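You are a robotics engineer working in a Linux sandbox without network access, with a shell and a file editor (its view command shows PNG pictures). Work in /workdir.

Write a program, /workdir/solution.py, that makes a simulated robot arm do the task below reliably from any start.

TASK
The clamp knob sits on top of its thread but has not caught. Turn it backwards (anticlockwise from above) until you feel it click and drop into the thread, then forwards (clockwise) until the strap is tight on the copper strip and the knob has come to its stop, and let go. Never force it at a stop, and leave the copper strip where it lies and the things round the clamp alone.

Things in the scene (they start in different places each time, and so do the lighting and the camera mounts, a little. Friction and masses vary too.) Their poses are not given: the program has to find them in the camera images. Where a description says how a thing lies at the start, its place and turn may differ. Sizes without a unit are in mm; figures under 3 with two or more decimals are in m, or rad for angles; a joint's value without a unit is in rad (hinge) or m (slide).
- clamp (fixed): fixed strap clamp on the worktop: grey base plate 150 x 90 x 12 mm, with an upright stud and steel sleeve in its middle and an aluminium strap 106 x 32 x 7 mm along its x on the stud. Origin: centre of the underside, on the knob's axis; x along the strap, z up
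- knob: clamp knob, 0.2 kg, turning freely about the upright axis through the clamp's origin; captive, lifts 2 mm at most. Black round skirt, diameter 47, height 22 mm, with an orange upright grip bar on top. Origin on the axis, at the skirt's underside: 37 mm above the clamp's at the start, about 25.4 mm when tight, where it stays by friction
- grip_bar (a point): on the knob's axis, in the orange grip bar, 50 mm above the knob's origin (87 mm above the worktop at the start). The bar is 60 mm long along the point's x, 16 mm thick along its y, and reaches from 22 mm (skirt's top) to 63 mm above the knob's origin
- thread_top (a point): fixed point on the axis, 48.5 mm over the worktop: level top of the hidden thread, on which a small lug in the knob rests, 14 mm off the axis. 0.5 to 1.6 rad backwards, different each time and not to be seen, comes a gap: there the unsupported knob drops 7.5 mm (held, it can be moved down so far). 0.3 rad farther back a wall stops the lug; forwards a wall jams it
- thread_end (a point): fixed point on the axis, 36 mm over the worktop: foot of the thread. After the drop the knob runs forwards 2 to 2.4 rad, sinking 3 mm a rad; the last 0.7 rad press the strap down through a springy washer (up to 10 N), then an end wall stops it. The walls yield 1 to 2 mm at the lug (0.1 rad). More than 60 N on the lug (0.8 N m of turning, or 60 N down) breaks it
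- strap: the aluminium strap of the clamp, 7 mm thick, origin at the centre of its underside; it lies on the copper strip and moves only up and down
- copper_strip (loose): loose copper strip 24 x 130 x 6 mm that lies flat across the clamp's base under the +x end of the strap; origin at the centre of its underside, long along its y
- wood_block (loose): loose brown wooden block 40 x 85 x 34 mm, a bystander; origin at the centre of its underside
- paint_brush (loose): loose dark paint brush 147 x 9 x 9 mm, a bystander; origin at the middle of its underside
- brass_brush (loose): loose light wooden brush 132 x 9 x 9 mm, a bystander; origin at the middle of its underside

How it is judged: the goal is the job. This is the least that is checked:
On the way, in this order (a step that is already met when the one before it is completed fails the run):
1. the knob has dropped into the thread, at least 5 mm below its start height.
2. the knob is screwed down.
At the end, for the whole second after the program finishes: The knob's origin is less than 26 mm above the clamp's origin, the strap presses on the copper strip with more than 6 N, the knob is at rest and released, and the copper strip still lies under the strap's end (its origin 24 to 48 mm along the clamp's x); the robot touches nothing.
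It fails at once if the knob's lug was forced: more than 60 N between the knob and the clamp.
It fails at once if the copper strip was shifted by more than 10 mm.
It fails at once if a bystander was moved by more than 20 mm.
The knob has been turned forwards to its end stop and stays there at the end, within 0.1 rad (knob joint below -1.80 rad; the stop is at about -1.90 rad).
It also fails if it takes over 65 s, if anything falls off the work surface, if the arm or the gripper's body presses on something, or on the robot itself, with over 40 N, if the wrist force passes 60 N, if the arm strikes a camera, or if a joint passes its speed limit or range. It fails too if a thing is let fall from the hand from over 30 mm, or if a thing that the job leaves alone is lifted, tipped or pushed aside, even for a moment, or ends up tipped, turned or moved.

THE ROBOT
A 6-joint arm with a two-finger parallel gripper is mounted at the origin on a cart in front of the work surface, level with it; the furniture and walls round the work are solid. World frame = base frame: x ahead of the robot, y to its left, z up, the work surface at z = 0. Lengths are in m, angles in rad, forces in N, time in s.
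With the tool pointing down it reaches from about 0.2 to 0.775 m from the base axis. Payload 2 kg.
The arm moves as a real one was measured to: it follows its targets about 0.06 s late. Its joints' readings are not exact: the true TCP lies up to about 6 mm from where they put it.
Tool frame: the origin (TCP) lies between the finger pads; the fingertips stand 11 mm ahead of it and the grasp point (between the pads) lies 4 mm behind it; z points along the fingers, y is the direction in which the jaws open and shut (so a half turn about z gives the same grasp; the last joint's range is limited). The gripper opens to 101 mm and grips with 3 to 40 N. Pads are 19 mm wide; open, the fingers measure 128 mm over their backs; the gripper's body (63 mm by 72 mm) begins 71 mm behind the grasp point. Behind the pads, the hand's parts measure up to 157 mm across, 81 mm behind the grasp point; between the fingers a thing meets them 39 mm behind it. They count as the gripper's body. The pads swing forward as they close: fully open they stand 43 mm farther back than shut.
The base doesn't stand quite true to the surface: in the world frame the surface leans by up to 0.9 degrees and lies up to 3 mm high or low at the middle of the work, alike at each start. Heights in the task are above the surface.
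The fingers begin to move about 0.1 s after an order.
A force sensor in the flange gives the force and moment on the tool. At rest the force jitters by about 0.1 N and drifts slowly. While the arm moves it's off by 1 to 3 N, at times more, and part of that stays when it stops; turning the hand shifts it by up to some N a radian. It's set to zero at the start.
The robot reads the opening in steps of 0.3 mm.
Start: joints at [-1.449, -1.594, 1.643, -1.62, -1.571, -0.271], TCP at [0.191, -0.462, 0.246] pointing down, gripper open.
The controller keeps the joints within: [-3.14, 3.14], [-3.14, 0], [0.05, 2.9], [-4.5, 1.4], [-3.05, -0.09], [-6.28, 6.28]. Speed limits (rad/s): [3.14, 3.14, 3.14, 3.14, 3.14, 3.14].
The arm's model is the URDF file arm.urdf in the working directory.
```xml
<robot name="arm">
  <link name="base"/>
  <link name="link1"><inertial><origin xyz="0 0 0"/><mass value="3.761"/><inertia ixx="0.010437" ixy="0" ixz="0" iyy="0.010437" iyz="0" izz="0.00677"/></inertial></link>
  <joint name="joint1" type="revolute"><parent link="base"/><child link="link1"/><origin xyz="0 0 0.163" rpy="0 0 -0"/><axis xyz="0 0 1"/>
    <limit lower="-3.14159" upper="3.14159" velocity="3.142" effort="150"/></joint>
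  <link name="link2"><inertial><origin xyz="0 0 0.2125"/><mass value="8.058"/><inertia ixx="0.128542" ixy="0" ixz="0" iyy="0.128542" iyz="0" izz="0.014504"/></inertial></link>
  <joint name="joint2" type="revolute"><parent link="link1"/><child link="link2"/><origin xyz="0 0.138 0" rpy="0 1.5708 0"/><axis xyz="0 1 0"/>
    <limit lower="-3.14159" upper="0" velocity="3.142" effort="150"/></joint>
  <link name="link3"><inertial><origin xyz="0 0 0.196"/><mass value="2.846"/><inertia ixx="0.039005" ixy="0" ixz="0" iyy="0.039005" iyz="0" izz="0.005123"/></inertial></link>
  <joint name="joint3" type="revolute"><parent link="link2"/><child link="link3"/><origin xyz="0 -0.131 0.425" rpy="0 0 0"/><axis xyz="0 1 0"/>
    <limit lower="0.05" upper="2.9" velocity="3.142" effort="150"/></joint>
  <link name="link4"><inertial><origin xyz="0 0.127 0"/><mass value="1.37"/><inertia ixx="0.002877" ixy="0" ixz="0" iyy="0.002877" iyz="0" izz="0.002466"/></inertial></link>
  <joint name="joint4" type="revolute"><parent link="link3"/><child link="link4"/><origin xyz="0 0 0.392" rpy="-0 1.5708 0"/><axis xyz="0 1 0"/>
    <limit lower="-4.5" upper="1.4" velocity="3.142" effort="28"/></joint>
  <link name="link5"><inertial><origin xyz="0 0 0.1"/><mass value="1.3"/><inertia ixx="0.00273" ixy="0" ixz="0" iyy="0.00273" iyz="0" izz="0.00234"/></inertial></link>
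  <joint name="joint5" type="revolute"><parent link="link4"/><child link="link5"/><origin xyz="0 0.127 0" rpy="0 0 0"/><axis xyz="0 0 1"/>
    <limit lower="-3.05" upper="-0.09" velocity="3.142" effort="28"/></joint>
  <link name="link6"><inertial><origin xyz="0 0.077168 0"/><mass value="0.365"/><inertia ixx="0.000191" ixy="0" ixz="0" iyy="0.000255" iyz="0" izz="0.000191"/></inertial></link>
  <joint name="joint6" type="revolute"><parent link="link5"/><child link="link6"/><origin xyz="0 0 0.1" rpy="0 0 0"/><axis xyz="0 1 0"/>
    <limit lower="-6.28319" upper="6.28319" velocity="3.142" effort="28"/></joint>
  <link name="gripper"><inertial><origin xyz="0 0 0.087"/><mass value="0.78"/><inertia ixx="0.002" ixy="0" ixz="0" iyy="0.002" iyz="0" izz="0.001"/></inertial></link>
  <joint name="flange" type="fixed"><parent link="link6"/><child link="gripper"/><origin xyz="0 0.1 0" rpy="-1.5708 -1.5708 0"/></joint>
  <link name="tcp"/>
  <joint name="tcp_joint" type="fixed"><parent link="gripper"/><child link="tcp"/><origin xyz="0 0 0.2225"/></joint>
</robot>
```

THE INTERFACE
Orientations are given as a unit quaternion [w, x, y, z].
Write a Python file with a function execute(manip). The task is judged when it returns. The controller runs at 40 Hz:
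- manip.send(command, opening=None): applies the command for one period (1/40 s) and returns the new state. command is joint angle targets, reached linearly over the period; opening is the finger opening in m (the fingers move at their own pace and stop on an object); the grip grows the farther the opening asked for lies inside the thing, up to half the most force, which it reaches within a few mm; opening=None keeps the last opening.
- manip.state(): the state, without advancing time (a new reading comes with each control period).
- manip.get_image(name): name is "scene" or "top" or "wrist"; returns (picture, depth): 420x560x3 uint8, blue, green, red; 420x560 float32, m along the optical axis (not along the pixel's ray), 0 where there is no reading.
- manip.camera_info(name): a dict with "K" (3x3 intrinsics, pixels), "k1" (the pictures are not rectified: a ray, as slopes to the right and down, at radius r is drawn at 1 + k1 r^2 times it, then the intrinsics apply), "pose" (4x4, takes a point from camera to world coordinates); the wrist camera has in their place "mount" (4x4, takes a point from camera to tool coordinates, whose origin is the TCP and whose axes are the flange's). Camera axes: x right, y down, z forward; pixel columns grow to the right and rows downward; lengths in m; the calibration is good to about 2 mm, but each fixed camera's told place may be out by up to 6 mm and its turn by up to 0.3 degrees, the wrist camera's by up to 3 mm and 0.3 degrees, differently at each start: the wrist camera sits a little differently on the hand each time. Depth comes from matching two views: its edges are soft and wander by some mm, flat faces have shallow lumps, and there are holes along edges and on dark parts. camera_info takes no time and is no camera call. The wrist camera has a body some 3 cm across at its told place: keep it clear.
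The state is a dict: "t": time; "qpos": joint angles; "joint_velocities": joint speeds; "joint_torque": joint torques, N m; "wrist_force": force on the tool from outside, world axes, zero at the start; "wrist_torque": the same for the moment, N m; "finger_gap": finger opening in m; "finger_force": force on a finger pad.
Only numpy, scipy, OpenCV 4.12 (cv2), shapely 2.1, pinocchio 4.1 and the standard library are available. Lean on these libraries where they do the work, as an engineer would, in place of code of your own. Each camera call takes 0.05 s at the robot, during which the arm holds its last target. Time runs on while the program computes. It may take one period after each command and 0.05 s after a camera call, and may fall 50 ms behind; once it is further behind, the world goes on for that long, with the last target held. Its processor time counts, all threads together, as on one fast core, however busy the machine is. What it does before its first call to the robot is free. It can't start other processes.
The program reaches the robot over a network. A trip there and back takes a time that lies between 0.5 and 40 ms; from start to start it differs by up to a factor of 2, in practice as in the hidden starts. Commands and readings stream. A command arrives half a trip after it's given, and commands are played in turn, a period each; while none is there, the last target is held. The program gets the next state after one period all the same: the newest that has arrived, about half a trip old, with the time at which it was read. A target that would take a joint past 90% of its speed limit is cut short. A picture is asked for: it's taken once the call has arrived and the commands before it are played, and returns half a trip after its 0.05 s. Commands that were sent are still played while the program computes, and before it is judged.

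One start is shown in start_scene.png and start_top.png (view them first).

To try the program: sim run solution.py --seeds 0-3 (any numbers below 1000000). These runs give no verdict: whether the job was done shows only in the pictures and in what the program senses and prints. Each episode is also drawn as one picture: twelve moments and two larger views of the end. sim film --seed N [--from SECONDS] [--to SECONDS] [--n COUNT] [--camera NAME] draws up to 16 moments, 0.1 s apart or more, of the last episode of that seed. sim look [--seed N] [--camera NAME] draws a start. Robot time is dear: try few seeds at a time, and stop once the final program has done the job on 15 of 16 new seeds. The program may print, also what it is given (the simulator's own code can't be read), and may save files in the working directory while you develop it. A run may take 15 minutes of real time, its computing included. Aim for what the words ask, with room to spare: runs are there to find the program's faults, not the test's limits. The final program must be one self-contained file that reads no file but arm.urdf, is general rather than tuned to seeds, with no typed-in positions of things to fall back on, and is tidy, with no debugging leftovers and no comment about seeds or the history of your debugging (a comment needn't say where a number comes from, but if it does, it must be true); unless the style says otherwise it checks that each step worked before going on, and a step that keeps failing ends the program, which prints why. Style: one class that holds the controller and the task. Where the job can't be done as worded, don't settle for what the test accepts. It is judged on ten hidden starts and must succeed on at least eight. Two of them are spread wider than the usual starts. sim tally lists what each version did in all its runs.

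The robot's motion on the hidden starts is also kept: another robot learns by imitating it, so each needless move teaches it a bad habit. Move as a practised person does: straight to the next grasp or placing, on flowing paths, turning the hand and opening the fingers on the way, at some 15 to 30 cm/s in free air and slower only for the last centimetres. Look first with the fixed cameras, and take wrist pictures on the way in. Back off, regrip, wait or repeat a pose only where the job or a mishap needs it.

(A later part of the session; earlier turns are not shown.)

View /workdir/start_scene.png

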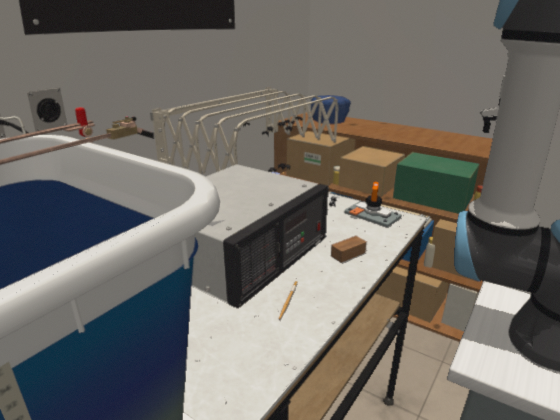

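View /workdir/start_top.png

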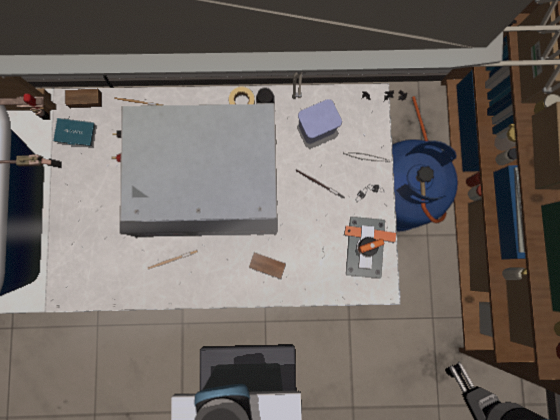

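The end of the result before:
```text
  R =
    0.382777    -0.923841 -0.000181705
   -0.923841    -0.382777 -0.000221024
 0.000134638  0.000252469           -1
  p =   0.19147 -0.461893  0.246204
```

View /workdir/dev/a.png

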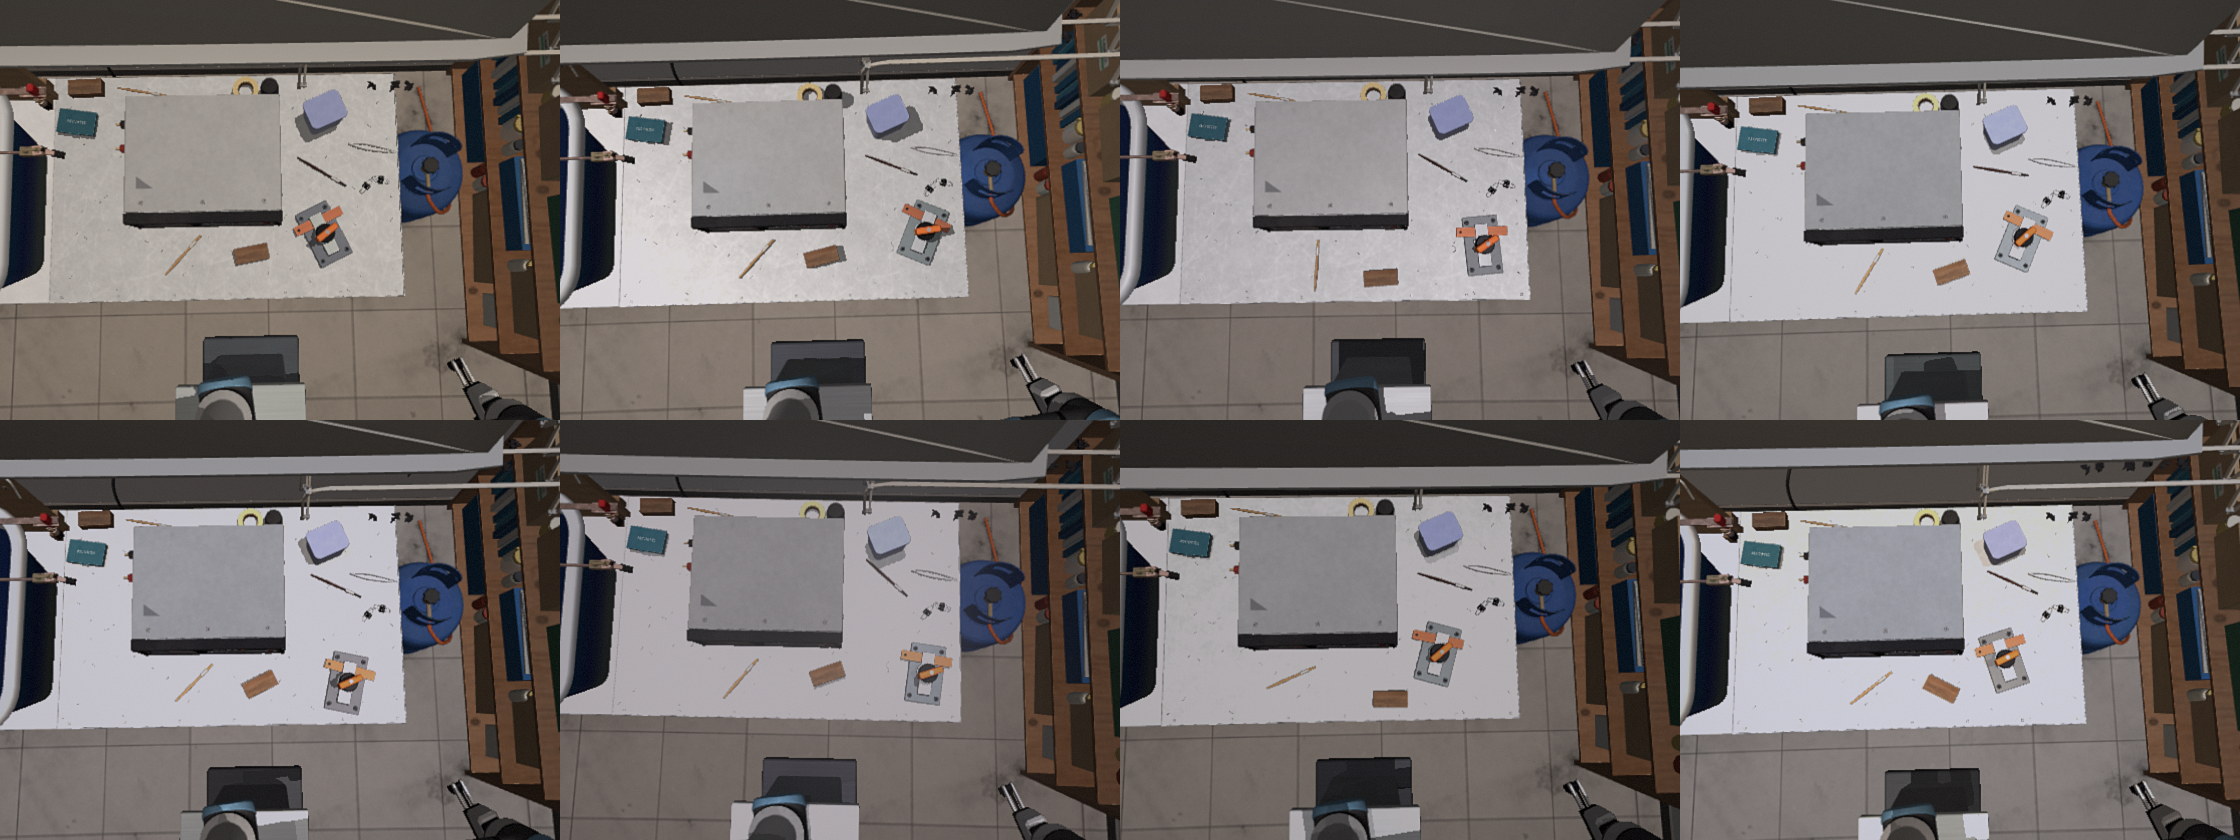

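```bash
cd /workdir; cat > dev/grab2.py <<'E'
import numpy as np, pickle, time, cv2, pinocchio as pin
m=pin.buildModelFromUrdf('arm.urdf');D=m.createData();F=m.getFrameId('tcp')
def fk(q):
    pin.framesForwardKinematics(m,D,q);return D.oMf[F].copy()
def ik(T,q):
    for _ in range(4):
        c=fk(q);e=np.r_[T.translation-c.translation,pin.log3(T.rotation@c.rotation.T)]
        q=q+np.linalg.solve(pin.computeFrameJacobian(m,D,q,F,pin.LOCAL_WORLD_ALIGNED),e)
    return q
def R(y): return pin.rpy.rpyToMatrix(np.pi,0,y)
def execute(manip):
    im,dep=manip.get_image('top');ci=manip.camera_info('top')
    v,u=np.mgrid[:420,:560]; K=ci['K']
    x=(u-K[0,2])/K[0,0];y=(v-K[1,2])/K[1,1]; r2=x*x+y*y; s=1/(1+ci['k1']*r2)
    P=np.stack([x*s*dep,y*s*dep,dep],-1)@ci['pose'][:3,:3].T+ci['pose'][:3,3]
    h=cv2.cvtColor(im,cv2.COLOR_BGR2HSV)
    k=(h[...,0]<22)&(h[...,1]>130)&(h[...,2]>120)&(P[...,2]>.075)&(P[...,2]<.12)&(P[...,0]>.3)&(P[...,0]<.75)&(abs(P[...,1])<.45)
    p=P[k];c=np.median(p,0);w=np.linalg.svd(p[:,:2]-c[:2],full_matrices=False)[2][0]
    yaw=np.arctan2(w[1],w[0]);yaw=(yaw+1.18+np.pi/2)%np.pi-np.pi/2-1.18
    print(c,yaw,len(p), 'instr', np.median(P[140:190,150:250,2]))
    q=manip.state()['qpos'];T=fk(q);out={'top':(im,dep,ci),'w':[]};log=[]
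    for z,dur,op in ((.19,2,.101),(.15,.6,.045),(.125,.5,.045)):
        G=pin.SE3(R(yaw),np.r_[c[:2],z]);n=int(dur*40)
        for i in range(1,n+9):
            s=min(1,i/n);s=s**3*(10-15*s+6*s*s)
            q=ik(pin.SE3(pin.exp3(s*pin.log3(G.rotation@T.rotation.T))@T.rotation,T.translation+s*(G.translation-T.translation)),q)
            log.append(manip.send(q,op))
        T=G;a=manip.get_image('wrist');out['w'].append((*a,manip.camera_info('wrist'),fk(manip.state()['qpos']).homogeneous,manip.state()))
    out['log']=log
    pickle.dump(out,open('/workdir/dev/h_%d.pkl'%(time.time()*1000),'wb'))
E
sim run dev/grab2.py --seeds 5-7
python3 -c "
import pickle,glob,cv2,numpy as np
rows=[]
for f in sorted(glob.glob('dev/h_*.pkl')):
    d=pickle.load(open(f,'rb'))
    dep=d['w'][1][1];h=cv2.applyColorMap(np.clip((dep-.12)/.25*255,0,255).astype('u1'),cv2.COLORMAP_JET);h[dep==0]=0
    rows.append(np.hstack([w[0] for w in d['w']]+[h]))
    print([(s['t'],s['finger_gap']) for s in d['log'][88:125:3]])
cv2.imwrite('dev/a.png',np.vstack(rows))
"
```

View /workdir/dev/a.png

```text
seed 5: ran (5.33 s)
  peaks (forces smoothed over 0.04 s; joint_speed as a share of its limit): {'wrist_N': 0.78, 'joint_speed': 0.46}
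  printed:
    [ 0.46295821 -0.2614804   0.09170157] -2.014252055427753 129 instr 0.16124214483979316
seed 6: ran (5.33 s)
  peaks (forces smoothed over 0.04 s; joint_speed as a share of its limit): {'wrist_N': 0.78, 'joint_speed': 0.22}
  printed:
    [ 0.47967715 -0.31924478  0.10169708] -1.28417129535595 113 instr 0.1695697995086043
seed 7: ran (5.34 s)
  peaks (forces smoothed over 0.04 s; joint_speed as a share of its limit): {'wrist_N': 0.79, 'joint_speed': 0.26}
  printed:
    [ 0.52164694 -0.20860732  0.09937604] -0.9509908773520996 120 instr 0.166332027911393
seed 5 drawn, picture: /workdir/pics/film_7_5.png
seed 6 drawn, picture: /workdir/pics/film_7_6.png
seed 7 drawn, picture: /workdir/pics/film_7_7.png
3 run
[(2.375, 0.10075100000000001), (2.45, 0.10075100000000001), (2.525, 0.098679), (2.6, 0.09324), (2.675, 0.085729), (2.75, 0.076405), (2.825, 0.065527), (2.9, 0.053095), (2.975, 0.045066), (3.05, 0.045066), (3.125, 0.045066), (3.2833, 0.045066), (3.3583, 0.045066)]
[(2.375, 0.10075100000000001), (2.45, 0.10075100000000001), (2.525, 0.098161), (2.6, 0.092463), (2.675, 0.084693), (2.75, 0.075369), (2.825, 0.064232), (2.9, 0.0518), (2.975, 0.045066), (3.05, 0.045066), (3.125, 0.045066), (3.2833, 0.045066), (3.3583, 0.045066)]
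[(2.375, 0.10075100000000001), (2.45, 0.10075100000000001), (2.525, 0.098679), (2.6, 0.09324), (2.675, 0.085729), (2.75, 0.076405), (2.825, 0.065527), (2.9, 0.053095), (2.975, 0.045066), (3.05, 0.045066), (3.125, 0.045066), (3.2917, 0.045066), (3.3667, 0.045066)]
```

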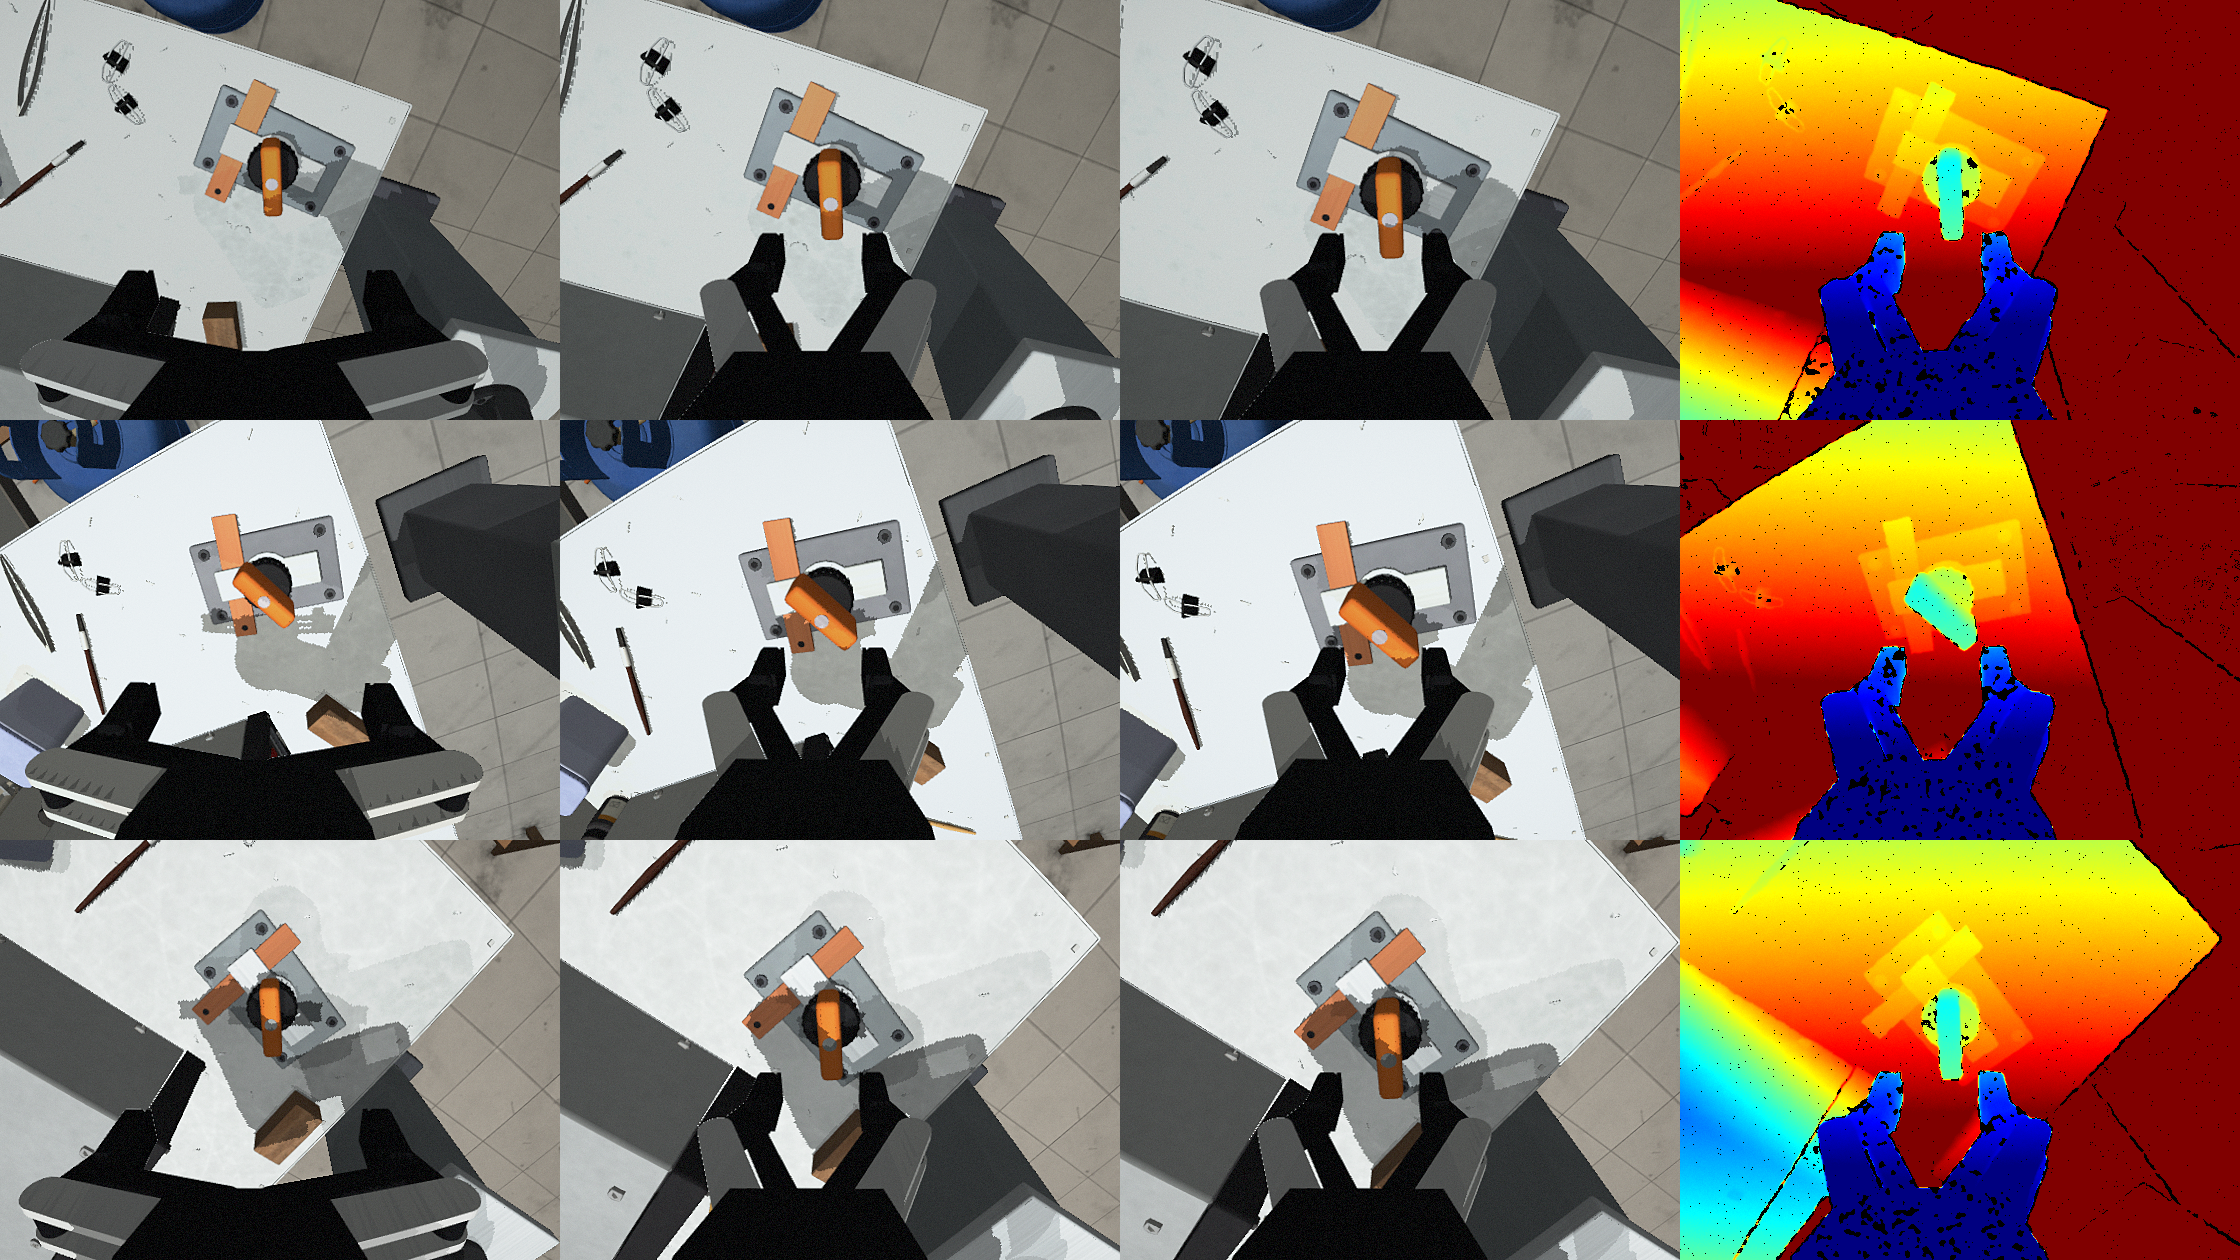

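```bash
cd /workdir; cat > dev/p.py <<'E'
import pickle,glob,cv2,numpy as np
np.set_printoptions(precision=4,suppress=True,linewidth=200)
rows=[]
for f in sorted(glob.glob('dev/h_*.pkl')):
    d=pickle.load(open(f,'rb'));row=[]
    for im,dep,ci,T,s in d['w']:
        v,u=np.mgrid[:420,:560]
        r=cv2.undistortPoints(np.stack([u,v],-1).reshape(-1,1,2).astype('f4'),ci['K'],np.array([ci['k1'],0,0,0])).reshape(420,560,2)
        C=T@ci['mount'];rays=np.dstack([r,np.ones((420,560))])@C[:3,:3].T
        P=rays*dep[...,None]+C[:3,3]
        k=(dep>0)&(abs(P[...,2])<.008)&(np.linalg.norm(P[...,:2]-T[:2,3],axis=-1)<.2)
        p=P[k]-np.r_[T[:2,3],0];A=np.c_[p[:,:2],np.ones(len(p))];w=np.ones(len(p),bool)
        for _ in range(4):
            c=np.linalg.lstsq(A[w],p[w,2],rcond=None)[0];e=A@c-p[:,2];w=abs(e)<2.5*e[w].std()
        h=cv2.cvtColor(im,cv2.COLOR_BGR2HSV)
        b=(dep>0)&(P[...,2]>.09)&(P[...,2]<.11)&(h[...,1]>130)&(h[...,0]<25)&(h[...,2]>50)
        print(c,e[w].std(),np.percentile(P[b][:,2],[25,50,75,90]),np.percentile(h[b],[2,50,98],axis=0).T.ravel())
        # finger tips in tool frame
        Pt=(P-T[:3,3])@T[:3,:3];fk=(dep>0)&(h[...,2]<50)&(Pt[...,2]>-.012)&(Pt[...,2]<.01)&(abs(Pt[...,0])<.015)&(abs(Pt[...,1])<.04)
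        if s['finger_gap']<.05:
            L=Pt[fk&(Pt[...,1]<0)];Rr=Pt[fk&(Pt[...,1]>0)];print('   fingers',np.median(L,0),np.median(Rr,0))
        cy,cx=np.argwhere(b).mean(0).astype(int);c_=(slice(cy-65,cy+55),slice(cx-50,cx+50))
        hh=cv2.applyColorMap(np.clip((P[...,2]-.08)/.025*255,0,255).astype('u1'),cv2.COLORMAP_JET);hh[dep==0]=0
        row+=[cv2.resize(a[c_],None,fx=3,fy=3,interpolation=0) for a in (im,hh)]
    rows.append(np.hstack(row))
    F=np.array([np.r_[s['wrist_force'],s['wrist_torque']] for s in d['log']]);print(F[::10])
cv2.imwrite('dev/a.png',np.vstack(rows))
E
python3 dev/p.py
```

View /workdir/dev/a.png

```text
[-0.0044  0.0124  0.0053] 0.000711627780369297 [0.1039 0.1052 0.1058 0.1063] [ 11.    13.    18.   182.   200.   243.82  98.   195.   205.  ]
[-0.0047  0.0128  0.0052] 0.000694055161869831 [0.104  0.1051 0.1058 0.1063] [ 11.    13.    18.   179.96 202.   238.    96.   189.   211.  ]
   fingers [ 0.0095 -0.0256 -0.0072] [ 0.0102  0.0294 -0.007 ]
[-0.0046  0.0131  0.0051] 0.0006775023685519491 [0.1039 0.1051 0.1057 0.1062] [ 11.    13.    17.   183.   202.   245.76  91.   171.   207.  ]
   fingers [ 0.0095 -0.0253 -0.0072] [ 0.01    0.028  -0.0072]
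[[ 0.0733 -0.1524  0.0401 -0.0109 -0.0025 -0.0024]
 [-0.2022 -0.1913  0.0762 -0.0204  0.0484  0.0074]
 [-0.3497 -0.3428  0.7369 -0.0292  0.1011  0.0172]
 [-0.6937 -0.5955  0.75   -0.017   0.0639  0.0077]
 [-0.3744 -0.0904 -0.2437 -0.0058  0.0124  0.0115]
 [ 0.8113 -0.1561  0.2065  0.0055  0.0067  0.0331]
 [ 0.1664 -0.9852  1.1691  0.0149 -0.067   0.0083]
 [-0.1138 -0.5519 -0.4781  0.0039 -0.0565  0.0214]
 [-0.0852 -0.138  -0.0165 -0.0045 -0.0188  0.0201]
 [-0.0856 -0.4022  0.0311 -0.0019  0.0026  0.0103]
 [ 0.4393  0.2667  0.4533  0.0161  0.0002 -0.0025]
 [ 0.0985 -0.3196 -0.8817  0.0127  0.0105 -0.0055]
 [ 0.6294 -0.36    0.1097 -0.0032 -0.005   0.0198]
 [ 0.9186 -0.2278  0.1884 -0.0183 -0.009  -0.0022]
 [ 0.1198 -0.5804 -0.129  -0.0104  0.014   0.014 ]]
[-0.0067  0.0101  0.0018] 0.0007431235905190796 [0.0996 0.1016 0.1023 0.1028] [ 10.  13.  17. 179. 197. 237.  96. 232. 237.]
[-0.0067  0.0105  0.0018] 0.0007141952358773763 [0.0994 0.1016 0.1024 0.1029] [ 10.  13.  16. 184. 199. 234.  95. 230. 235.]
   fingers [ 0.011  -0.0273 -0.0053] [ 0.0119  0.0279 -0.0059]
[-0.0066  0.0104  0.0017] 0.0006855887423828738 [0.099  0.1015 0.1023 0.1028] [ 10.    12.    16.   186.   200.   234.32  97.   230.   235.  ]
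   fingers [ 0.0111 -0.0262 -0.005 ] [ 0.0117  0.0268 -0.005 ]
[[ 0.0876 -0.0771 -0.0861 -0.0059 -0.0007 -0.0035]
 [-0.177  -0.2738  0.0978 -0.0457  0.0212 -0.0312]
 [-0.574  -0.646  -0.4009 -0.069   0.0664 -0.0034]
 [ 0.834  -0.011  -0.9829 -0.0539  0.0072 -0.0303]
 [-0.555  -0.3691  1.4097 -0.0218 -0.0815 -0.0471]
 [ 1.573   0.6462 -0.5183  0.0121 -0.1532 -0.0543]
 [ 3.372   0.8305  0.0694  0.0458 -0.2547 -0.0367]
 [ 3.6094 -0.2401 -0.2234  0.0181 -0.2484 -0.0558]
 [ 3.4276 -0.4653 -0.0784 -0.0286 -0.2006 -0.0511]
 [ 2.8118 -0.7164 -0.1249 -0.0461 -0.1629 -0.0488]
 [ 3.4954 -0.3289  1.2654 -0.0529 -0.2005 -0.0494]
 [ 4.0379 -0.7309 -0.2416 -0.0232 -0.2346 -0.046 ]
 [ 3.1992 -0.5171  0.0945 -0.0294 -0.2094 -0.0573]
 [ 2.9929 -0.1461  0.3345 -0.0139 -0.2067 -0.0427]
 [ 2.8496 -0.8561 -0.5112 -0.0556 -0.1671 -0.0406]]
[-0.0084  0.014   0.004 ] 0.0007516274050238831 [0.1028 0.104  0.1047 0.1052] [ 11.    13.    15.   179.82 202.   244.    88.   132.   238.  ]
[-0.0085  0.0141  0.004 ] 0.0007165563957122239 [0.1029 0.104  0.1047 0.1052] [ 11.    13.    15.   183.32 201.   240.    92.   134.   242.  ]
   fingers [ 0.0088 -0.0276 -0.0063] [ 0.0097  0.0258 -0.0056]
[-0.0085  0.0142  0.004 ] 0.0006966779762539177 [0.1028 0.1039 0.1046 0.1051] [ 11.  12.  15. 184. 202. 241.  92. 131. 239.]
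   fingers [ 0.009  -0.0282 -0.0062] [ 0.0096  0.0257 -0.0056]
[[-0.0433 -0.0777  0.0756 -0.0003 -0.0024  0.013 ]
 [-0.3486 -0.3927 -0.2468 -0.0377  0.0642  0.0069]
 [-1.1679 -0.7676 -0.2408 -0.0697  0.0989  0.0108]
 [-0.7329 -0.4086  0.3075 -0.0389  0.0567 -0.0055]
 [-0.5657  0.3822 -0.233  -0.01    0.0127  0.0002]
 [-1.2513  0.8554  0.4945  0.0326 -0.0441  0.0107]
 [ 0.0465 -0.4042  0.3567  0.0763 -0.0688 -0.0137]
 [-0.6386  0.1146  0.1357  0.0599 -0.0591 -0.0178]
 [-0.7113  0.7772  0.2154  0.0274 -0.0162  0.0023]
 [-0.9364  0.7233 -0.092   0.0152  0.0291  0.008 ]
 [-0.7521  0.3927  1.3117  0.0145  0.0037  0.0074]
 [-0.9184  0.3571 -0.6906  0.003   0.0158  0.0046]
 [-0.4837  0.6388  0.1441  0.0154  0.0097  0.0072]
 [-0.6228  0.4996  1.1913  0.0077 -0.0029 -0.008 ]
 [-0.3448  0.5789 -0.5775  0.0152  0.0098  0.0049]]
```

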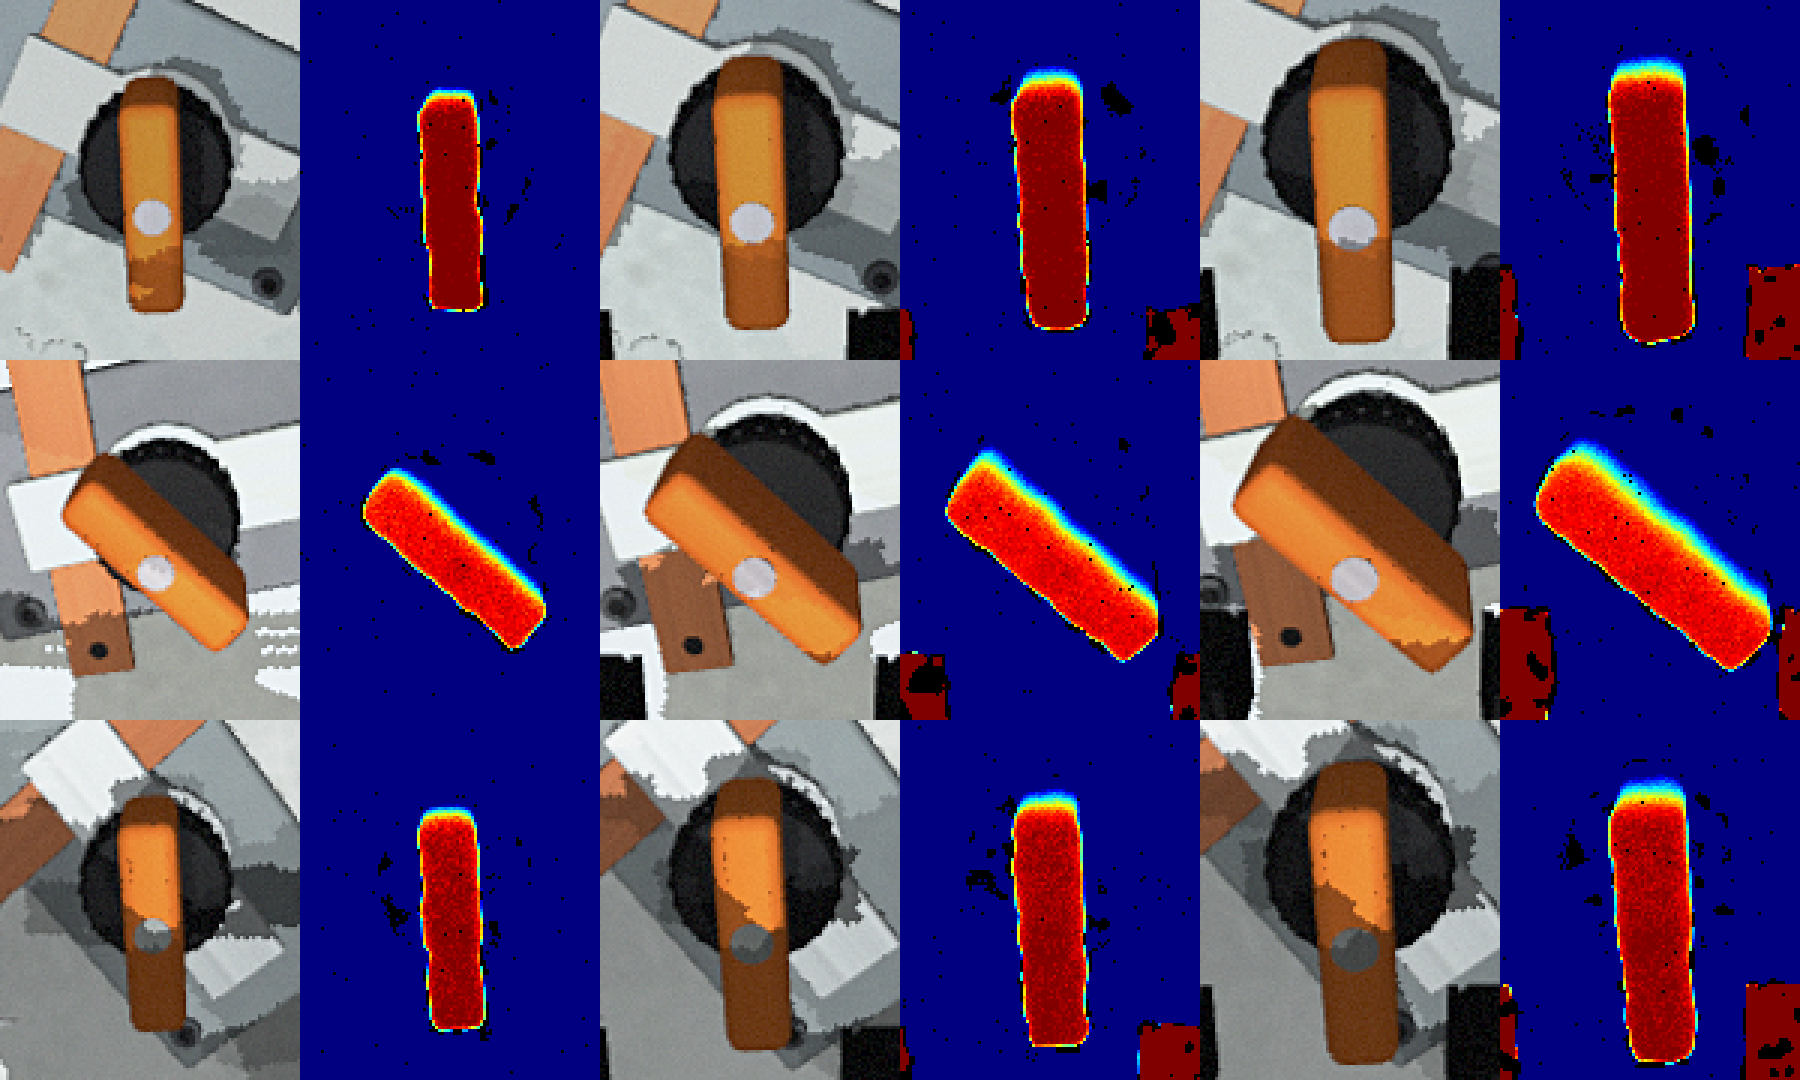

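```bash
cd /workdir; cat > solution.py <<'E'
"""Seat a clamp knob in its thread by feel and screw it down to its stop."""
from collections import deque

import cv2
import numpy as np
import pinocchio as pin

DT = 1 / 40

# The knob (m, rad).
BAR_TOP = 0.100           # over the worktop, at the start
BAR_LENGTH = 0.060
BAR_THICKNESS = 0.016
LEAD = 0.003              # sink per radian in the thread
DROP = 0.0075
MIN_DROP = 0.005
MAX_BACK_TURN = 2.0
MIN_RUN, MAX_RUN = 1.8, 2.7   # forward turn from the drop to the stop, with margins

# The hand (m).
PAD_HALF_WIDTH = 0.0095
VIEW_HEIGHT = 0.045       # TCP over the bar's top for the wrist picture
GRIP_DEPTH = 0.018        # TCP under the bar's top when gripping
VIEW_OPENING = 0.045
GRIP_OPENING = 0.008

# Feeling the knob (N, N m, m/s per N, rad/s).
PRESS = 8.0
FORCE_LIMIT = 35.0
STOP_TORQUE = 0.3
SIDE_GAIN = 0.0003
AXIAL_GAIN = 0.0002
BACK_RATE = 0.7
RUN_RATE = 1.2
CREEP_RATE = 0.3
TURN_ACCEL = 4.0


class StepFailed(Exception):
    """A step of the job did not work."""


def ease(s):
    """Minimum-jerk progress for a time fraction s."""
    return s ** 3 * (10 - 15 * s + 6 * s * s)


def nearest_half_turn(yaw, reference):
    """The angle equal to yaw, give or take half turns, that is nearest to reference."""
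    return reference + (yaw - reference + np.pi / 2) % np.pi - np.pi / 2


def long_axis(xy):
    """Heading of a planar point set, with its length and width."""
    centred = xy - xy.mean(axis=0)
    axes = np.linalg.eigh(centred.T @ centred)[1][:, ::-1]
    length, width = np.ptp(centred @ axes, axis=0)
    return np.arctan2(axes[1, 0], axes[0, 0]), length, width


def blobs(mask, min_pixels):
    """Masks of the connected parts of a mask, largest first."""
    _, labels, stats, _ = cv2.connectedComponentsWithStats(mask.astype(np.uint8))
    areas = stats[1:, cv2.CC_STAT_AREA]
    return [labels == i + 1 for i in np.argsort(-areas) if areas[i] >= min_pixels]


def is_orange(hsv):
    return (hsv[..., 0] >= 5) & (hsv[..., 0] <= 28) & (hsv[..., 1] > 110) & (hsv[..., 2] > 40)


class KnobTightener:
    """The arm's controller and the task."""

    def __init__(self, manip):
        self.manip = manip
        self.model = pin.buildModelFromUrdf("arm.urdf")
        self.data = self.model.createData()
        self.tcp = self.model.getFrameId("tcp")
        self.cameras = {name: manip.camera_info(name) for name in ("top", "scene", "wrist")}
        self.rays = {name: self.pixel_rays(info) for name, info in self.cameras.items()}

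        self.state = manip.state()
        self.q = np.array(self.state["qpos"])
        start = self.forward(self.q)
        # The hand's target: a position, and a turn about the z axis of the frame `level`.
        self.position = start.translation.copy()
        self.yaw = np.arctan2(start.rotation[1, 0], start.rotation[0, 0])
        self.level = np.eye(3)
        self.rate = 0.0
        self.wrenches = deque(maxlen=8)
        self.zero = np.zeros(6)

    # ---- arm ----

    def forward(self, q):
        pin.framesForwardKinematics(self.model, self.data, q)
        return self.data.oMf[self.tcp].copy()

    def step(self, opening=None):
        """Send the hand's target for one period and read the sensors."""
        rotation = self.level @ pin.rpy.rpyToMatrix(np.pi, 0.0, self.yaw)
        for _ in range(2):
            pose = self.forward(self.q)
            error = np.r_[self.position - pose.translation, pin.log3(rotation @ pose.rotation.T)]
            jacobian = pin.computeFrameJacobian(self.model, self.data, self.q, self.tcp,
                                                pin.LOCAL_WORLD_ALIGNED)
            self.q = self.q + np.linalg.solve(jacobian, error)
        self.state = self.manip.send(self.q, opening)
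        self.wrenches.append(np.r_[self.state["wrist_force"], self.state["wrist_torque"]])

    def wrench(self, samples=2):
        """Force and moment on the hand in the frame `level`, averaged over the last samples."""
        mean = np.mean(list(self.wrenches)[-samples:], axis=0) - self.zero
        return mean[:3] @ self.level, mean[3:] @ self.level

    def height(self):
        """Measured TCP position along the knob's axis."""
        return self.forward(self.state["qpos"]).translation @ self.level[:, 2]

    def move(self, goal, yaw, duration, opening=None, via=None, level=None):
        """Glide to goal on a curve bent towards via, turning the hand on the way."""
        start, start_yaw, start_level = self.position, self.yaw, self.level
        via = (start + goal) / 2 if via is None else via
        lean = np.zeros(3) if level is None else pin.log3(level @ start_level.T)
        count = int(np.ceil(duration / DT))
        for i in range(1, count + 1):
            s = ease(i / count)
            self.position = (1 - s) ** 2 * start + 2 * s * (1 - s) * via + s * s * goal
            self.yaw = start_yaw + s * (yaw - start_yaw)
            self.level = pin.exp3(s * lean) @ start_level
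            self.step(opening)
            if np.linalg.norm(self.wrench()[0]) > FORCE_LIMIT:
                raise StepFailed("the hand ran into something")

    def feel(self, rate=0.0, sink=0.0, push=None, opening=None):
        """One period on the knob: turn and sink, give way sideways and hold an axial push."""
        force, _ = self.wrench()
        if np.linalg.norm(force) > FORCE_LIMIT:
            raise StepFailed("too much force on the knob")
        self.rate += np.clip(rate - self.rate, -TURN_ACCEL * DT, TURN_ACCEL * DT)
        velocity = np.r_[SIDE_GAIN * force[:2], -sink]
        if push is not None:
            velocity[2] += AXIAL_GAIN * (force[2] - push)
        self.position = self.position + self.level @ velocity * DT
        self.yaw += self.rate * DT
        self.step(opening)

    # ---- vision ----

    @staticmethod
    def pixel_rays(info):
        """Each pixel's ray in the camera's frame, scaled to unit depth."""
        pixels = np.dstack(np.meshgrid(np.arange(560), np.arange(420))).astype(np.float32)
        slopes = cv2.undistortPoints(pixels.reshape(-1, 1, 2), np.array(info["K"]),
                                     np.array([info["k1"], 0.0, 0.0, 0.0]))
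        return np.dstack([slopes.reshape(420, 560, 2), np.ones((420, 560), np.float32)])

    def picture(self, name):
        """HSV picture and camera-frame points (NaN where there is no depth)."""
        image, depth = self.manip.get_image(name)
        depth = np.where(depth > 0, depth, np.float32(np.nan))
        return cv2.cvtColor(image, cv2.COLOR_BGR2HSV), self.rays[name] * depth[..., None]

    def find_bar(self):
        """Rough top centre and heading of the grip bar, from the fixed cameras."""
        for name in ("top", "scene", "top"):
            hsv, points = self.picture(name)
            points = cv2.transform(points, np.array(self.cameras[name]["pose"])[:3])
            reach = np.hypot(points[..., 0], points[..., 1])
            mask = (is_orange(hsv) & (np.abs(points[..., 2] - BAR_TOP + 0.005) < 0.025)
                    & (points[..., 0] > 0.2) & (reach < 0.8))
            found = []
            for blob in blobs(cv2.dilate(mask.astype(np.uint8), np.ones((3, 3))), 60):
                blob &= mask
                bar = points[blob]
                heading, length, width = long_axis(bar[:, :2])
                if len(bar) > 25 and abs(length - BAR_LENGTH) < 0.025 and width < 0.035:
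                    centre = np.r_[bar[:, :2].mean(axis=0), BAR_TOP]
                    found.append((hsv[blob][:, 1:].prod(axis=1, dtype=float).sum(), centre, heading))
            if found:
                return max(found, key=lambda candidate: candidate[0])[1:]
        raise StepFailed("the fixed cameras do not show the knob's grip bar")

    @staticmethod
    def mount_error(hsv, points):
        """Where the wrist camera sees the middle of the fingertips; points are in the tool frame."""
        x, y, z = np.moveaxis(points, -1, 0)
        tips = (hsv[..., 2] < 70) & (np.abs(z + 0.001) < 0.011) & (np.abs(x) < 0.018) & (np.abs(y) < 0.04)
        sides = [points[tips & side] for side in (y < 0, y > 0)]
        if min(map(len, sides)) < 100:
            return np.zeros(3)
        middle = np.mean([np.median(side, axis=0) for side in sides], axis=0)
        return np.clip([middle[0] - PAD_HALF_WIDTH, middle[1], 0.0], -0.004, 0.004)

    @staticmethod
    def worktop_frame(points, centre):
        """Rotation that takes the world's z to the worktop's normal round centre."""
        points = points[::6, ::6].reshape(-1, 3) - centre
        points = points[(np.abs(points[:, 2] + BAR_TOP) < 0.012) & (np.hypot(*points[:, :2].T) < 0.22)]
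        if len(points) < 200:
            return np.eye(3)
        design = np.c_[points[:, :2], np.ones(len(points))]
        keep = np.abs(points[:, 2] - np.median(points[:, 2])) < 0.004
        for _ in range(3):
            plane = np.linalg.lstsq(design[keep], points[keep, 2], rcond=None)[0]
            keep = np.abs(design @ plane - points[:, 2]) < 0.002
        return pin.exp3(np.array([plane[1], -plane[0], 0.0]))

    def measure_bar(self, rough):
        """Top centre and heading of the bar and the worktop's frame, from one wrist picture."""
        hsv, points = self.picture("wrist")
        tool = self.forward(self.manip.state()["qpos"]).homogeneous
        mount = np.array(self.cameras["wrist"]["mount"])
        mount[:3, 3] -= self.mount_error(hsv[::2, ::2], cv2.transform(points[::2, ::2], mount[:3]))
        camera = tool @ mount
        points = cv2.transform(points, camera[:3])

        near = (np.hypot(points[..., 0] - rough[0], points[..., 1] - rough[1]) < 0.06) \
            & (np.abs(points[..., 2] - rough[2]) < 0.02)
        orange = near & is_orange(hsv)
        if orange.sum() < 500:
            return None
        top = np.median(points[orange, 2][points[orange, 2] > np.percentile(points[orange, 2], 70) - 0.003])

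        def on_top(mask):
            rays = self.rays["wrist"][mask] @ camera[:3, :3].T
            return camera[:3, 3] + rays * ((top - camera[2, 3]) / rays[:, 2:])

        face = on_top(orange & (points[..., 2] > top - 0.004))
        heading, length, width = long_axis(face[:, :2])
        if abs(length - BAR_LENGTH) > 0.012 or abs(width - BAR_THICKNESS) > 0.008:
            return None
        centre = face.mean(axis=0)
        # The grey cap on the bar marks the axis more sharply than the face's outline does.
        inner = np.linalg.norm(points - centre.astype(np.float32), axis=-1) < 0.0075
        caps = blobs(inner & (hsv[..., 1] < 90), 60)
        if caps:
            centre = on_top(caps[0]).mean(axis=0)
        return centre, heading, self.worktop_frame(points, centre)

    # ---- the job ----

    def reach(self):
        """Bring the open fingers down round the bar."""
        rough, heading = self.find_bar()
        view = rough + [0.0, 0.0, VIEW_HEIGHT]
        via = np.r_[view[:2] + 0.15 * (self.position - view)[:2], self.position[2]]
        duration = 0.5 + np.linalg.norm(view - self.position) / 0.25
        self.move(view, nearest_half_turn(heading, self.yaw), duration, VIEW_OPENING, via)
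        for _ in range(3):
            seen = self.measure_bar(rough)
            if seen:
                break
        else:
            raise StepFailed("the wrist camera does not show the knob's grip bar")
        centre, heading, level = seen
        self.move(centre - GRIP_DEPTH * level[:, 2], nearest_half_turn(heading, self.yaw), 0.7,
                  0.028, via=centre + 0.01 * level[:, 2], level=level)

    def grip(self):
        self.zero = np.mean(list(self.wrenches)[-4:], axis=0)
        for _ in range(24):
            self.feel(opening=GRIP_OPENING)

    def turn_back(self):
        for _ in range(80):
            self.feel(sink=0.002, push=PRESS)
            if self.wrench()[0][2] > PRESS * 0.7:
                break
        start = self.yaw
        for _ in range(8):
            self.feel(push=PRESS)
        while self.yaw - start < MAX_BACK_TURN:
            self.feel(rate=BACK_RATE, push=PRESS)
            force, moment = self.wrench()
            if force[2] < 1.5 or abs(moment[2]) > STOP_TORQUE:
                break
        print("back", self.yaw - start, self.wrench())
        h = self.height()
        for _ in range(60):
            self.feel(sink=0.008)
            if self.wrench()[0][2] > 5:
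                break
        print("drop", h - self.height())

    def tighten(self):
        start, h = self.yaw, self.height()
        while start - self.yaw < MAX_RUN:
            self.feel(rate=-RUN_RATE if start - self.yaw < 1.6 else -CREEP_RATE, sink=-LEAD * self.rate, push=0.0)
            if abs(self.wrench()[1][2]) > STOP_TORQUE:
                break
        self.rate = 0.0
        print("run", start - self.yaw, h - self.height())
        for _ in range(10):
            self.feel(push=0.0)

    def let_go(self):
        for _ in range(12):
            self.step(VIEW_OPENING)
        self.move(self.position + 0.06 * self.level[:, 2], self.yaw, 0.6)

    def run(self):
        self.reach()
        self.grip()
        self.turn_back()
        self.tighten()
        self.let_go()


def execute(manip):
    KnobTightener(manip).run()
E
cat > dev/wrap.txt <<'E'

_execute = execute
def execute(manip):
    import pickle, time, sys
    log=[];pics=[]
    class M:
        def __getattr__(s,n): return getattr(manip,n)
        def get_image(s,n):
            r=manip.get_image(n);pics.append((n,r,manip.camera_info(n),manip.state()));return r
    o=KnobTightener.step
    K=[]
    def step(self,opening=None):
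        o(self,opening)
        if not K: K.append(self)
        f=sys._getframe(1)
        while f.f_code.co_name in('feel','move'): f=f.f_back
        log.append((f.f_code.co_name,self.state,self.position.copy(),self.yaw,self.zero,self.level))
    KnobTightener.step=step
    try:
        _execute(M())
        for _ in range(8): manip.send(K[0].q)
        M().get_image('wrist')
    finally:
        KnobTightener.step=o
        n='/workdir/dev/logs/%d.pkl'%(time.time()*1000);print(n)
        pickle.dump((log,pics),open(n,'wb'))
E
cat > dev/plot.py <<'E'
import pickle,sys,glob,numpy as np,cv2,pinocchio as pin
m=pin.buildModelFromUrdf('arm.urdf');D=m.createData();F=m.getFrameId('tcp')
def load(f):
    log,pics=pickle.load(open(f,'rb'));R=[]
    for ph,s,p,y,z,L in log:
        pin.framesForwardKinematics(m,D,s['qpos']);T=D.oMf[F];r=L.T@T.rotation
        w=np.r_[s['wrist_force'],s['wrist_torque']]-z
        R.append([s['t'],*(p@L*1e3),y,*(T.translation@L*1e3),y+(np.arctan2(r[1,0],r[0,0])-y+np.pi)%(2*np.pi)-np.pi,*(w[:3]@L),*(w[3:]@L),s['finger_gap']*1e3,s['finger_force']])
    return np.array(R),[l[0] for l in log],pics
def panel(t,ys,name,ph,W=640,H=170):
    im=np.full((H,W,3),255,'u1');lo=min(y.min() for y in ys);hi=max(y.max() for y in ys)+1e-6
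    X=(t-t[0])/(t[-1]-t[0])*(W-55)+50;Y=lambda y:H-8-(y-lo)/(hi-lo)*(H-24)
    for v in np.linspace(lo,hi,5):
        cv2.line(im,(50,int(Y(v))),(W,int(Y(v))),(230,)*3);cv2.putText(im,'%.2f'%v,(0,int(Y(v))+4),0,.4,(0,0,0))
    for i in range(1,len(t)):
        if ph[i]!=ph[i-1]: cv2.line(im,(int(X[i]),0),(int(X[i]),H),(170,)*3)
        if int(t[i])!=int(t[i-1]): cv2.putText(im,str(int(t[i])),(int(X[i]),H-1),0,.35,(0,0,0))
    for y,c in zip(ys,[(0,0,220),(0,150,0),(220,0,0)]): cv2.polylines(im,[np.c_[X,Y(y)].astype('i4')],False,c,1,cv2.LINE_AA)
    cv2.putText(im,name,(60,12),0,.45,(0,0,0));return im
if __name__=='__main__':
    cols=[]
    for f in sorted(glob.glob('dev/logs/*.pkl'))[-int(sys.argv[1]):]:
        R,ph,_=load(f);a=ph.index('grip');b=len(ph)-20;R=R[a:b];ph=ph[a:b];t=R[:,0];c=R-R[0]
        cols.append(np.vstack([panel(t,y,n,ph) for y,n in [([c[:,4],c[:,8]],'yaw '+f[-10:]),([np.minimum(c[:,3],3),np.minimum(c[:,7],3)],'z'),([R[:,11]],'Fz'),([R[:,14]],'Tz'),([R[:,9],R[:,10]],'Fxy'),([c[:,1],c[:,2]],'xy'),([np.minimum(R[:,15],22),R[:,16]],'gap,ff')]]))
    cv2.imwrite('dev/a.png',np.hstack(cols))
E
cat > dev/go.sh <<'E'
cd /workdir; mkdir -p dev/logs; cat solution.py dev/wrap.txt > dev/logged.py; sim run dev/logged.py --seeds $1; python3 dev/plot.py $2
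E
bash dev/go.sh 0-1 2
```

View /workdir/dev/a.png

```text
seed 0: ran (11.63 s, 0.06 s of it while the program computed)
  peaks (forces smoothed over 0.04 s; joint_speed as a share of its limit): {'wrist_N': 11.9, 'joint_speed': 0.38}
  printed:
    back 0.6474999999999993 (array([-2.86826553, -5.73500082,  1.09903912]), array([-1.20104592, -0.45272803,  0.02958958]))
    drop 0.007272532169331339
    run 2.2199999999999918 0.004261214860620588
    /workdir/dev/logs/1799213802787.pkl
seed 1: ran (13.29 s, 0.06 s of it while the program computed)
  peaks (forces smoothed over 0.04 s; joint_speed as a share of its limit): {'wrist_N': 27.38, 'joint_speed': 0.38}
  printed:
    back 1.592499999999999 (array([ 1.69090065, -1.51369038,  0.41916221]), array([-3.26727161, -0.62695923,  0.10120924]))
    drop 0.007297603241073036
    run 2.2350000000000043 0.004223555085235101
    /workdir/dev/logs/1799213804108.pkl
seed 0 drawn, picture: /workdir/pics/film_9_0.png
seed 1 drawn, picture: /workdir/pics/film_9_1.png
2 run
```

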